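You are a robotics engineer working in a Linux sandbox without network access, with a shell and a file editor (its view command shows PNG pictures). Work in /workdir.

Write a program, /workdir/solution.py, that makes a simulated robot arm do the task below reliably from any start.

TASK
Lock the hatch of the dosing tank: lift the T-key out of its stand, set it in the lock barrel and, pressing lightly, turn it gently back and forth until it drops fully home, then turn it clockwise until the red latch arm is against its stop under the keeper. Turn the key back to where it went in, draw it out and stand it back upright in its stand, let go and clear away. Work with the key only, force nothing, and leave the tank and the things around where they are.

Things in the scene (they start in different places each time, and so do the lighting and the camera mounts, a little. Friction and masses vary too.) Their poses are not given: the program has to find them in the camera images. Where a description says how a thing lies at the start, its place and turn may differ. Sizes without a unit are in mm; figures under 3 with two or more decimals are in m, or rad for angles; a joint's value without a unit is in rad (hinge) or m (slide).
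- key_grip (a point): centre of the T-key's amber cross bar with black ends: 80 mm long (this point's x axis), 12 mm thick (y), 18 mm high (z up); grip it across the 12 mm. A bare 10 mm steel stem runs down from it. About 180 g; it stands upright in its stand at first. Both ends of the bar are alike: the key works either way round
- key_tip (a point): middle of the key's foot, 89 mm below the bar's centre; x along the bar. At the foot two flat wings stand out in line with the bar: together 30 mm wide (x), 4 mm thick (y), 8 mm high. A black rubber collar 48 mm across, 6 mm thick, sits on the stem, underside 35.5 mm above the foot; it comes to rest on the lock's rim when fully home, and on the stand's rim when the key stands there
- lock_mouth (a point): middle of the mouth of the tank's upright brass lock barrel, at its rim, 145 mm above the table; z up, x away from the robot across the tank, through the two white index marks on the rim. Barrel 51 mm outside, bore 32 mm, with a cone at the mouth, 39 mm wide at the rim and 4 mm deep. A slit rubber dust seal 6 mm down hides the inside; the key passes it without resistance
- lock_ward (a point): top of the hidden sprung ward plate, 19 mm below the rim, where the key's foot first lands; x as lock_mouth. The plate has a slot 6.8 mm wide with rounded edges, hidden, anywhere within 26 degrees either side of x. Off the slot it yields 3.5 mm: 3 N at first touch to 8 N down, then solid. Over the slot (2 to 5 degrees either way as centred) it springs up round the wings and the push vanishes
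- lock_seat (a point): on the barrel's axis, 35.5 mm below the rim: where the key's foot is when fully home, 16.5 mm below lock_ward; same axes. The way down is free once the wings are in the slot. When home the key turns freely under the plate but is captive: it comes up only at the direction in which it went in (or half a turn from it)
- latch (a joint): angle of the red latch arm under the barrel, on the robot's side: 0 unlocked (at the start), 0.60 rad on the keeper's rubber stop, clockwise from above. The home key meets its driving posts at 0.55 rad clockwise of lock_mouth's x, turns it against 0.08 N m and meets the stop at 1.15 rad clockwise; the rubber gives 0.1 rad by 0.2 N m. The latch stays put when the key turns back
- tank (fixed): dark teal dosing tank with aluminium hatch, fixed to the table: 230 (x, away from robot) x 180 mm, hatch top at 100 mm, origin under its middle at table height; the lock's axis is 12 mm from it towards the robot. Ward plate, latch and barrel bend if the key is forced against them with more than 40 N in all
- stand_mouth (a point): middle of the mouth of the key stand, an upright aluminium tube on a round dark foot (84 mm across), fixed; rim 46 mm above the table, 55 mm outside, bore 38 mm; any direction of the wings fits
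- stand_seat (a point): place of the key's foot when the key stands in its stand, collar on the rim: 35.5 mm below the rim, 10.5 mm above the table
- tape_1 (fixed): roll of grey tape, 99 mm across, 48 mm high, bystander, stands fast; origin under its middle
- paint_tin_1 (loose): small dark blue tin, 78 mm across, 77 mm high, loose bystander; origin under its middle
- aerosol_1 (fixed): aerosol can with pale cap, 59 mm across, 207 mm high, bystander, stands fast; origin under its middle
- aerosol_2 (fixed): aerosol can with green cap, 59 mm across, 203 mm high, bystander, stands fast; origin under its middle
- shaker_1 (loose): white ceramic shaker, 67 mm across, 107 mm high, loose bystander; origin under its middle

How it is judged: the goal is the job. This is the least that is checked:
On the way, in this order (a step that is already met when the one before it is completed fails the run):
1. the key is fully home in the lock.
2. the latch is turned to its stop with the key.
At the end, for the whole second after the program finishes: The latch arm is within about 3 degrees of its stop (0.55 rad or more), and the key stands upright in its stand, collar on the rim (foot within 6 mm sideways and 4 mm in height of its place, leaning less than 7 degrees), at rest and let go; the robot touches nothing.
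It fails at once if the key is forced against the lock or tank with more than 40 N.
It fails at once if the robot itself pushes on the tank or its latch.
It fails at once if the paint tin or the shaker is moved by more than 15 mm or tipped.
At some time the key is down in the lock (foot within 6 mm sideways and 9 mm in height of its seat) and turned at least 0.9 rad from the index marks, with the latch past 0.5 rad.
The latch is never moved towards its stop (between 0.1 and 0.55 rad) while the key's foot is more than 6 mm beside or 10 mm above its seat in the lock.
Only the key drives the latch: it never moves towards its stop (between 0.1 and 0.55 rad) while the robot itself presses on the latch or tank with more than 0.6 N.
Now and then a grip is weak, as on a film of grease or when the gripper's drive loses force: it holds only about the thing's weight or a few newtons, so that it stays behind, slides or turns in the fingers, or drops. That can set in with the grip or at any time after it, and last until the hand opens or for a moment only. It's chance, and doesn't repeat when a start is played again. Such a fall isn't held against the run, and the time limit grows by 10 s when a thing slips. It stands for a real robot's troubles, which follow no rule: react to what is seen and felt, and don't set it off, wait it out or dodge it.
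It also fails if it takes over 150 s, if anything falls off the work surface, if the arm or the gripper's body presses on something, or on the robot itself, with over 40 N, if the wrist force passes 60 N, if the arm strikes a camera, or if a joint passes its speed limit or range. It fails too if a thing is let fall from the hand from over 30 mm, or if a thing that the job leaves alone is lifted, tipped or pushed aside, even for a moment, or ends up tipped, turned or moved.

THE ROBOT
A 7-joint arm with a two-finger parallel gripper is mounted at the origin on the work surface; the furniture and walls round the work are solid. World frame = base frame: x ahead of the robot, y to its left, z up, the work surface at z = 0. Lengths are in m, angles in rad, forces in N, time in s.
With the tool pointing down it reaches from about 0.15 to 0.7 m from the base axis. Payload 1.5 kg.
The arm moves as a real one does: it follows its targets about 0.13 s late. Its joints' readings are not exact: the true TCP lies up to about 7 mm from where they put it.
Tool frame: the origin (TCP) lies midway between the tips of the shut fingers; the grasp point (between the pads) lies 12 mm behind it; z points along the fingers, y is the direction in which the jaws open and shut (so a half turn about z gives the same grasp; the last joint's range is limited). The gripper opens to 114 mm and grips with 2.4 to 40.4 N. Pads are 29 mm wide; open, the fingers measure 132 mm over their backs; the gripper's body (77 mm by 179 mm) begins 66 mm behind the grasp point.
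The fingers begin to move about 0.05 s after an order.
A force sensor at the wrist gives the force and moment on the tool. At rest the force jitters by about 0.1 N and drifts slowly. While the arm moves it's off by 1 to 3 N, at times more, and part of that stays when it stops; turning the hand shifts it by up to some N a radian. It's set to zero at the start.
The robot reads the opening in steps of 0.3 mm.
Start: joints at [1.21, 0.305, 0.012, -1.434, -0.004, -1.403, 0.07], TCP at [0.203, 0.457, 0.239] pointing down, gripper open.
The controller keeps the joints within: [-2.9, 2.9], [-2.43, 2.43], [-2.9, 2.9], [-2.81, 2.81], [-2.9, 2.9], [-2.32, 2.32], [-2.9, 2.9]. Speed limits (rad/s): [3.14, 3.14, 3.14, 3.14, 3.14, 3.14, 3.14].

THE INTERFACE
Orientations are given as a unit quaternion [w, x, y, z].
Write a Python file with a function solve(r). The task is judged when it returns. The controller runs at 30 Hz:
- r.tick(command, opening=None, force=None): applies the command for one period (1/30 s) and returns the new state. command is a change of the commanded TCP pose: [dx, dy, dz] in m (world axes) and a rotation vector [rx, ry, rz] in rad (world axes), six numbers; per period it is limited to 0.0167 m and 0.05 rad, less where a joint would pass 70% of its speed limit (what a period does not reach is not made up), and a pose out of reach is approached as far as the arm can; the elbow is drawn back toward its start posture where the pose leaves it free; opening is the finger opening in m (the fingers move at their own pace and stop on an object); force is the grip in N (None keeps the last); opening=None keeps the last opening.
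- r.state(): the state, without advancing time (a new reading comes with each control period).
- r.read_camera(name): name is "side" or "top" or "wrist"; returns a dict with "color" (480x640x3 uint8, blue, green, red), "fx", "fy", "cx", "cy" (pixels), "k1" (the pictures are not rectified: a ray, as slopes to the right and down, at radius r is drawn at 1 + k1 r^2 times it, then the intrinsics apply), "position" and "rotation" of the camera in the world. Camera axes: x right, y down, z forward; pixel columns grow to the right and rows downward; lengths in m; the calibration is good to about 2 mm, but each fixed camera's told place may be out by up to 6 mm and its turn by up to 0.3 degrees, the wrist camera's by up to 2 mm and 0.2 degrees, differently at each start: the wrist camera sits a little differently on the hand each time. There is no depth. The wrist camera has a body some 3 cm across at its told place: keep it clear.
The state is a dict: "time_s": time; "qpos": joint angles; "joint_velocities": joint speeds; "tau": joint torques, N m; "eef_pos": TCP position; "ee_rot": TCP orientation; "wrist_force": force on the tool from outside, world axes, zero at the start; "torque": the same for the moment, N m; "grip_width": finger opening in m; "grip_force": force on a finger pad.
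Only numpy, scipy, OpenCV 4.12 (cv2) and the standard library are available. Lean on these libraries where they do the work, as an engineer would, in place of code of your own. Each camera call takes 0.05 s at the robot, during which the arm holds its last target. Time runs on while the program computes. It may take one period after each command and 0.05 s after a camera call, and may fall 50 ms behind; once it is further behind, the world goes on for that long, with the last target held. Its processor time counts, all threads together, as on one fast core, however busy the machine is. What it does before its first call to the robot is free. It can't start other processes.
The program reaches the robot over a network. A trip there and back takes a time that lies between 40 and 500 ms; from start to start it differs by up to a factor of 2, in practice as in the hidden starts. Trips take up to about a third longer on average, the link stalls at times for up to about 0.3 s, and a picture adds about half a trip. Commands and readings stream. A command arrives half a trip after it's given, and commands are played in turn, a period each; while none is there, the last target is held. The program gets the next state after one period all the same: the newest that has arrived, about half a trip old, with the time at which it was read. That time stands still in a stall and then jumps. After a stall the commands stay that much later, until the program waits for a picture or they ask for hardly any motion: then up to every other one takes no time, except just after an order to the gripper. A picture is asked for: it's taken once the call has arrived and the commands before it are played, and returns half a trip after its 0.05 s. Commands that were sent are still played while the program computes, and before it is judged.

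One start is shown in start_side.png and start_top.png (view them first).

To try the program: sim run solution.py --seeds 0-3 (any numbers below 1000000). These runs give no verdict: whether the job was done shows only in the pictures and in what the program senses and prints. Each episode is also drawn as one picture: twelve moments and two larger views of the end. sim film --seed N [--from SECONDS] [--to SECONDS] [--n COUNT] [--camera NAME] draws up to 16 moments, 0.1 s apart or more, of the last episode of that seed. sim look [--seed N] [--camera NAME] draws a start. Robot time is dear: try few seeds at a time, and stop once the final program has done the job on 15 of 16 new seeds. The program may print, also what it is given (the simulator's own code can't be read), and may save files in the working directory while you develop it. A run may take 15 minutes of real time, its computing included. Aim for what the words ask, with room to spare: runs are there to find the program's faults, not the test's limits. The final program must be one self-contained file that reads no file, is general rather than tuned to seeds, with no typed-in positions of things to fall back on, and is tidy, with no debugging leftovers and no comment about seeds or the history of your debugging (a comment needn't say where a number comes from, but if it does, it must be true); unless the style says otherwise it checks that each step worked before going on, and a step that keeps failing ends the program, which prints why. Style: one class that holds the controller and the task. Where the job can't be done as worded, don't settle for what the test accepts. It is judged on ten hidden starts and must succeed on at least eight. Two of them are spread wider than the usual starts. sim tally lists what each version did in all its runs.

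View /workdir/start_side.png

View /workdir/start_top.png

```bash
cd /workdir; ls -la; sim --help; sim run --help; nproc; python3 -c "import cv2,scipy;print(cv2.__version__,scipy.__version__)"
```

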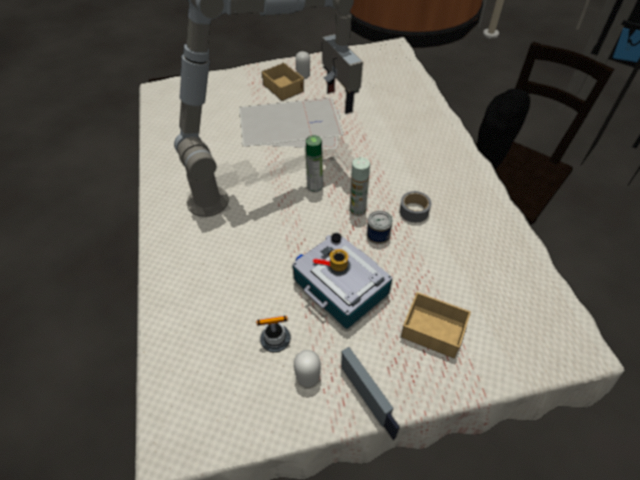

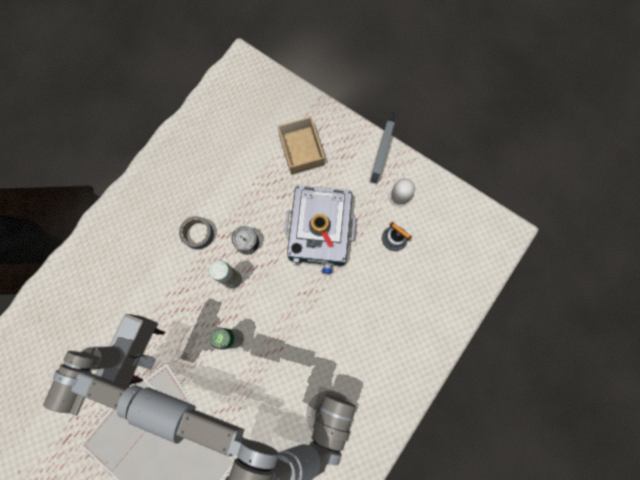

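```text
total 828
drwxr-xr-x  3 agent agent   4096 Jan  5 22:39 .
drwxr-xr-x 23 root  root    4096 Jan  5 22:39 ..
drwxr-xr-x  2 agent agent   4096 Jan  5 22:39 pics
-rw-r--r--  1 agent agent 395238 Jan  1  1970 start_side.png
-rw-r--r--  1 agent agent 435732 Jan  1  1970 start_top.png
usage: sim [-h] {run,look,film,tally} ...

positional arguments:
  {run,look,film,tally}

options:
  -h, --help            show this help message and exit
usage: sim run [-h] [--seeds SEEDS] [--film] program

positional arguments:
  program

options:
  -h, --help     show this help message and exit
  --seeds SEEDS
  --film
4
4.12.0 1.16.1
```

```bash
cd /workdir; sim look --help; sim film --help; for s in 1 2 3 4; do sim look --seed $s; done; ls pics; sim tally
```

```text
usage: sim look [-h] [--seed SEED] [--camera CAMERA]

options:
  -h, --help       show this help message and exit
  --seed SEED
  --camera CAMERA
usage: sim film [-h] [--seed SEED] [--from START] [--to STOP] [--n N]
                [--camera CAMERA]

options:
  -h, --help       show this help message and exit
  --seed SEED
  --from START
  --to STOP
  --n N
  --camera CAMERA
picture: /workdir/pics/look_1.png
picture: /workdir/pics/look_2.png
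picture: /workdir/pics/look_3.png
picture: /workdir/pics/look_4.png
look_1.png
look_2.png
look_3.png
look_4.png
no runs yet
```

View /workdir/pics/look_1.png

View /workdir/pics/look_2.png

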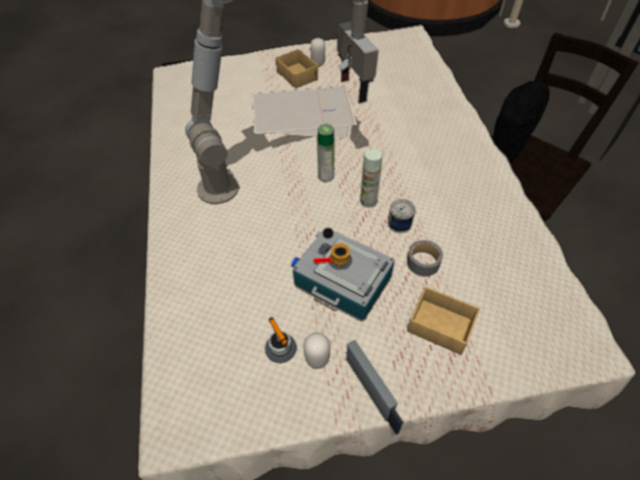

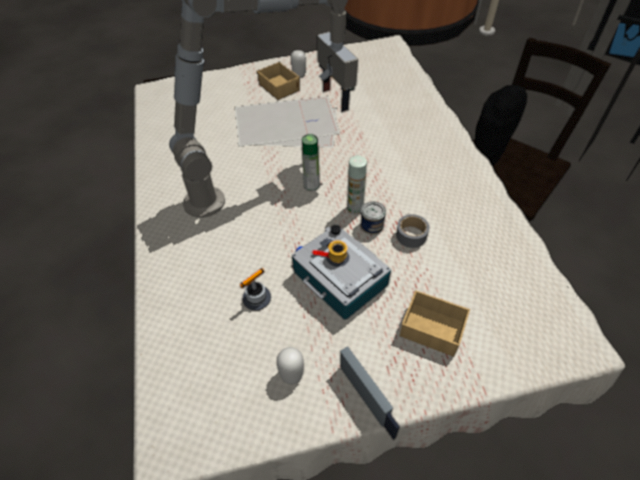

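```bash
cd /workdir; mkdir -p d; cat > probe0.py <<'E'
import numpy as np, cv2, pickle, time
def solve(r):
    s=r.state(); print(s)
    out={'s':s}
    for n in ('side','top','wrist'):
        c=r.read_camera(n); out[n]=c
        print(n,{k:v for k,v in c.items() if k!='color'}, r.state()['time_s'])
    pickle.dump(out,open('d/p0_%d.pkl'%(int(abs(out['top']['position'][0])*1e6)%100000),'wb'))
E
sim run probe0.py --seeds 0-5; ls -lt d pics
```

```text
seed 0: ran (3.06 s)
  peaks (forces smoothed over 0.04 s; joint_speed as a share of its limit): {'wrist_N': 0.5, 'joint_speed': 0.0}
  printed:
    {'time_s': 0.0, 'qpos': array([ 1.20791260e+00,  3.09349877e-01,  1.45128530e-02, -1.43872004e+00,
            8.84915200e-04, -1.40279461e+00,  6.81944365e-02]), 'joint_velocities': array([-0.00185461, -0.00255023, -0.00126664,  0.00154127,  0.00414228,
            0.00035477,  0.00086857]), 'tau': array([-1.00025191e-01, -1.53765540e+01, -6.42146826e-01,  8.27461341e+00,
           -3.83420307e-01, -3.42760920e-01,  8.43045325e-03]), 'eef_pos': array([0.20116659, 0.45593013, 0.23428814]), 'ee_rot': array([ 6.64280377e-04,  8.38251794e-01,  5.45257354e-01, -5.28263609e-03]), 'wrist_force': array([0., 0., 0.]), 'torque': array([-0.00322195, -0.00208407, -0.00484632]), 'grip_force': 0.0, 'grip_width': 0.11419499999999999}
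    side {'fx': 478.0155892655253, 'fy': 478.0155892655253, 'cx': 323.97672830150145, 'cy': 243.28282816911727, 'k1': 0.02164706907729895, 'position': array([ 1.00120905, -0.6036788 ,  1.13073395]), 'rotation': array([-0.30910037,  0.88805687,  0.31908467, -0.11830864])} 0.4167
    top {'fx': 445.6456739667365, 'fy': 445.6456739667365, 'cx': 317.7206363377854, 'cy': 241.10863781790286, 'k1': 0.019195483315942955, 'position': array([0.22346193, 0.04350543, 1.3957968 ]), 'rotation': array([ 0.0722103 , -0.70180704,  0.70490227, -0.07324846])} 1.0
    wrist {'fx': 389.13852753659154, 'fy': 389.13852753659154, 'cx': 319.12180418127065, 'cy': 241.46773692291862, 'k1': -0.025479029994631704, 'position': array([0.24901715, 0.52680795, 0.39724002]), 'rotation': array([ 0.14829042,  0.96688419, -0.20496576, -0.03367429])} 1.5583
seed 1: ran (3.73 s)
  peaks (forces smoothed over 0.04 s; joint_speed as a share of its limit): {'wrist_N': 0.5, 'joint_speed': 0.0}
  printed:
    {'time_s': 0.0, 'qpos': array([ 1.20791428e+00,  3.09351420e-01,  1.45105061e-02, -1.43872171e+00,
            8.85390577e-04, -1.40279016e+00,  6.81911103e-02]), 'joint_velocities': array([-0.00155786, -0.00179661,  0.00260498,  0.00329679,  0.00439701,
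           -0.00118556,  0.00144994]), 'tau': array([-9.94527398e-02, -1.53722944e+01, -6.40099092e-01,  8.27968396e+00,
           -3.79625929e-01, -3.41124944e-01,  8.36375972e-03]), 'eef_pos': array([0.20116691, 0.45593073, 0.2342868 ]), 'ee_rot': array([ 6.63992246e-04,  8.38251067e-01,  5.45258477e-01, -5.28208060e-03]), 'wrist_force': array([0., 0., 0.]), 'torque': array([ 0.0047824 , -0.0109419 ,  0.00323727]), 'grip_force': 0.0, 'grip_width': 0.11419499999999999}
    side {'fx': 478.0155892655253, 'fy': 478.0155892655253, 'cx': 323.97672830150145, 'cy': 243.28282816911727, 'k1': 0.02164706907729895, 'position': array([ 1.01879136, -0.5986872 ,  1.15393651]), 'rotation': array([-0.29978318,  0.88566617,  0.33448216, -0.11767396])} 0.55
    top {'fx': 445.6456739667365, 'fy': 445.6456739667365, 'cx': 317.7206363377854, 'cy': 241.10863781790286, 'k1': 0.019195483315942955, 'position': array([0.22323816, 0.03281483, 1.39131305]), 'rotation': array([ 0.06236284, -0.6975719 ,  0.71074747, -0.0658965 ])} 1.3667
    wrist {'fx': 389.13852753659154, 'fy': 389.13852753659154, 'cx': 319.12180418127065, 'cy': 241.46773692291862, 'k1': -0.025479029994631704, 'position': array([0.24901522, 0.5268062 , 0.397235  ]), 'rotation': array([ 0.14830274,  0.96688209, -0.20496617, -0.03367768])} 2.175
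seed 2: ran (3.38 s)
  peaks (forces smoothed over 0.04 s; joint_speed as a share of its limit): {'wrist_N': 0.5, 'joint_speed': 0.0}
  printed:
    {'time_s': 0.0, 'qpos': array([ 1.20791655e+00,  3.09351477e-01,  1.45115885e-02, -1.43872020e+00,
            8.83559705e-04, -1.40278881e+00,  6.81922318e-02]), 'joint_velocities': array([ 1.43966570e-03, -9.86946996e-04,  1.63008755e-03,  6.18564528e-05,
            4.14649804e-03, -2.22099592e-03,  8.22661924e-04]), 'tau': array([-1.00102035e-01, -1.53762042e+01, -6.46465367e-01,  8.27456695e+00,
           -3.82253350e-01, -3.42471829e-01,  3.82304712e-03]), 'eef_pos': array([0.20116634, 0.45593221, 0.23428735]), 'ee_rot': array([ 6.63746214e-04,  8.38250397e-01,  5.45259523e-01, -5.28051118e-03]), 'wrist_force': array([0., 0., 0.]), 'torque': array([ 0.00120443,  0.00628359, -0.00342228]), 'grip_force': 0.0, 'grip_width': 0.11419499999999999}
    side {'fx': 478.0155892655253, 'fy': 478.0155892655253, 'cx': 323.97672830150145, 'cy': 243.28282816911727, 'k1': 0.02164706907729895, 'position': array([ 1.02387043, -0.60373985,  1.14902358]), 'rotation': array([-0.31327962,  0.88903372,  0.31361453, -0.11454629])} 0.4667
    top {'fx': 445.6456739667365, 'fy': 445.6456739667365, 'cx': 317.7206363377854, 'cy': 241.10863781790286, 'k1': 0.019195483315942955, 'position': array([0.20951009, 0.02529027, 1.42018202]), 'rotation': array([ 0.07293936, -0.69298678,  0.71393346, -0.06890707])} 1.1583
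    wrist {'fx': 389.13852753659154, 'fy': 389.13852753659154, 'cx': 319.12180418127065, 'cy': 241.46773692291862, 'k1': -0.025479029994631704, 'position': array([0.24901253, 0.52680498, 0.39724235]), 'rotation': array([ 0.14829632,  0.96688315, -0.2049662 , -0.03367553])} 1.8583
seed 3: ran (3.43 s)
  peaks (forces smoothed over 0.04 s; joint_speed as a share of its limit): {'wrist_N': 0.5, 'joint_speed': 0.0}
  printed:
    {'time_s': 0.0, 'qpos': array([ 1.20791492e+00,  3.09351174e-01,  1.45099077e-02, -1.43872039e+00,
            8.87655480e-04, -1.40279105e+00,  6.81927624e-02]), 'joint_velocities': array([ 3.80409684e-04, -5.86444493e-04,  1.35118858e-05,  5.34336660e-04,
            3.16335210e-03, -3.96062509e-03,  5.58028240e-04]), 'tau': array([-9.57774538e-02, -1.53743852e+01, -6.44241489e-01,  8.27067688e+00,
           -3.82364091e-01, -3.39999464e-01,  9.25275169e-03]), 'eef_pos': array([0.20116627, 0.45593115, 0.23428735]), 'ee_rot': array([ 6.62974333e-04,  8.38251606e-01,  5.45257648e-01, -5.28242248e-03]), 'wrist_force': array([0., 0., 0.]), 'torque': array([-0.00318289, -0.0044248 , -0.00676628]), 'grip_force': 0.0, 'grip_width': 0.11419499999999999}
    side {'fx': 478.0155892655253, 'fy': 478.0155892655253, 'cx': 323.97672830150145, 'cy': 243.28282816911727, 'k1': 0.02164706907729895, 'position': array([ 1.00082304, -0.60619658,  1.14572009]), 'rotation': array([-0.30842072,  0.88855973,  0.32328189, -0.10405324])} 0.4833
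    top {'fx': 445.6456739667365, 'fy': 445.6456739667365, 'cx': 317.7206363377854, 'cy': 241.10863781790286, 'k1': 0.019195483315942955, 'position': array([0.2247604 , 0.02486415, 1.41509893]), 'rotation': array([ 0.06797788, -0.69945372,  0.70844772, -0.06515621])} 1.1917
    wrist {'fx': 389.13852753659154, 'fy': 389.13852753659154, 'cx': 319.12180418127065, 'cy': 241.46773692291862, 'k1': -0.025479029994631704, 'position': array([0.24901458, 0.52680337, 0.39723815]), 'rotation': array([ 0.14830268,  0.96688201, -0.20496655, -0.03367783])} 1.9083
seed 4: ran (3.3 s)
  peaks (forces smoothed over 0.04 s; joint_speed as a share of its limit): {'wrist_N': 0.5, 'joint_speed': 0.0}
  printed:
    {'time_s': 0.0, 'qpos': array([ 1.20791468e+00,  3.09351490e-01,  1.45111133e-02, -1.43871904e+00,
            8.85741614e-04, -1.40279116e+00,  6.81891106e-02]), 'joint_velocities': array([-0.00041205, -0.00261095, -0.00051765,  0.00201986,  0.00394164,
           -0.0031324 ,  0.00055277]), 'tau': array([-9.85734117e-02, -1.53796515e+01, -6.45798077e-01,  8.27534811e+00,
           -3.84301826e-01, -3.36864182e-01,  2.79116510e-03]), 'eef_pos': array([0.20116663, 0.45593166, 0.23428771]), 'ee_rot': array([ 6.63294156e-04,  8.38250276e-01,  5.45259700e-01, -5.28159897e-03]), 'wrist_force': array([0., 0., 0.]), 'torque': array([ 0.01256781, -0.00902672,  0.01349639]), 'grip_force': 0.0, 'grip_width': 0.11419499999999999}
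    side {'fx': 478.0155892655253, 'fy': 478.0155892655253, 'cx': 323.97672830150145, 'cy': 243.28282816911727, 'k1': 0.02164706907729895, 'position': array([ 1.00780849, -0.5974168 ,  1.1544986 ]), 'rotation': array([-0.3043004 ,  0.88310173,  0.3402164 , -0.10856061])} 0.4583
    top {'fx': 445.6456739667365, 'fy': 445.6456739667365, 'cx': 317.7206363377854, 'cy': 241.10863781790286, 'k1': 0.019195483315942955, 'position': array([0.22542824, 0.03102156, 1.38791079]), 'rotation': array([ 0.07280519, -0.6768613 ,  0.72875785, -0.07396066])} 1.15
    wrist {'fx': 389.13852753659154, 'fy': 389.13852753659154, 'cx': 319.12180418127065, 'cy': 241.46773692291862, 'k1': -0.025479029994631704, 'position': array([0.24901714, 0.52680592, 0.39724022]), 'rotation': array([ 0.14830052,  0.96688224, -0.20496763, -0.03367422])} 1.7833
seed 5: ran (3.21 s)
  peaks (forces smoothed over 0.04 s; joint_speed as a share of its limit): {'wrist_N': 0.5, 'joint_speed': 0.0}
  printed:
    {'time_s': 0.0, 'qpos': array([ 1.20791504e+00,  3.09349706e-01,  1.45106757e-02, -1.43872295e+00,
            8.86061293e-04, -1.40279328e+00,  6.81886009e-02]), 'joint_velocities': array([-0.00082066, -0.00350862,  0.00103106,  0.00150963,  0.00405783,
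           -0.0052853 , -0.00062378]), 'tau': array([-9.67967527e-02, -1.53806861e+01, -6.41894107e-01,  8.26871622e+00,
           -3.85070476e-01, -3.43529688e-01,  1.01687223e-02]), 'eef_pos': array([0.20116577, 0.45592955, 0.23428718]), 'ee_rot': array([ 6.64506774e-04,  8.38250153e-01,  5.45259869e-01, -5.28334361e-03]), 'wrist_force': array([0., 0., 0.]), 'torque': array([-0.00106212,  0.00284297,  0.00455731]), 'grip_force': 0.0, 'grip_width': 0.11419499999999999}
    side {'fx': 478.0155892655253, 'fy': 478.0155892655253, 'cx': 323.97672830150145, 'cy': 243.28282816911727, 'k1': 0.02164706907729895, 'position': array([ 1.02974719, -0.60888119,  1.13981674]), 'rotation': array([-0.31693918,  0.88514226,  0.31870806, -0.12040726])} 0.45
    top {'fx': 445.6456739667365, 'fy': 445.6456739667365, 'cx': 317.7206363377854, 'cy': 241.10863781790286, 'k1': 0.019195483315942955, 'position': array([0.19984736, 0.03120609, 1.41791899]), 'rotation': array([ 0.07507401, -0.68986948,  0.71607561, -0.07536384])} 1.0667
    wrist {'fx': 389.13852753659154, 'fy': 389.13852753659154, 'cx': 319.12180418127065, 'cy': 241.46773692291862, 'k1': -0.025479029994631704, 'position': array([0.24901341, 0.52680119, 0.3972389 ]), 'rotation': array([ 0.14830387,  0.96688169, -0.20496733, -0.03367711])} 1.725
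6 run
d:
total 16224
-rw-r--r-- 1 agent agent 2766331 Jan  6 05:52 p0_99847.pkl
-rw-r--r-- 1 agent agent 2766331 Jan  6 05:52 p0_25428.pkl
-rw-r--r-- 1 agent agent 2766331 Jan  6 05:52 p0_23238.pkl
-rw-r--r-- 1 agent agent 2766331 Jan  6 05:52 p0_23461.pkl
-rw-r--r-- 1 agent agent 2766331 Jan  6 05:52 p0_9510.pkl
-rw-r--r-- 1 agent agent 2766331 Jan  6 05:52 p0_24760.pkl

pics:
total 1532
-rw-r--r-- 1 agent agent 378243 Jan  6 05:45 look_4.png
-rw-r--r-- 1 agent agent 395176 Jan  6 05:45 look_3.png
-rw-r--r-- 1 agent agent 397203 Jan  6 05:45 look_2.png
-rw-r--r-- 1 agent agent 393132 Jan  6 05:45 look_1.png
```

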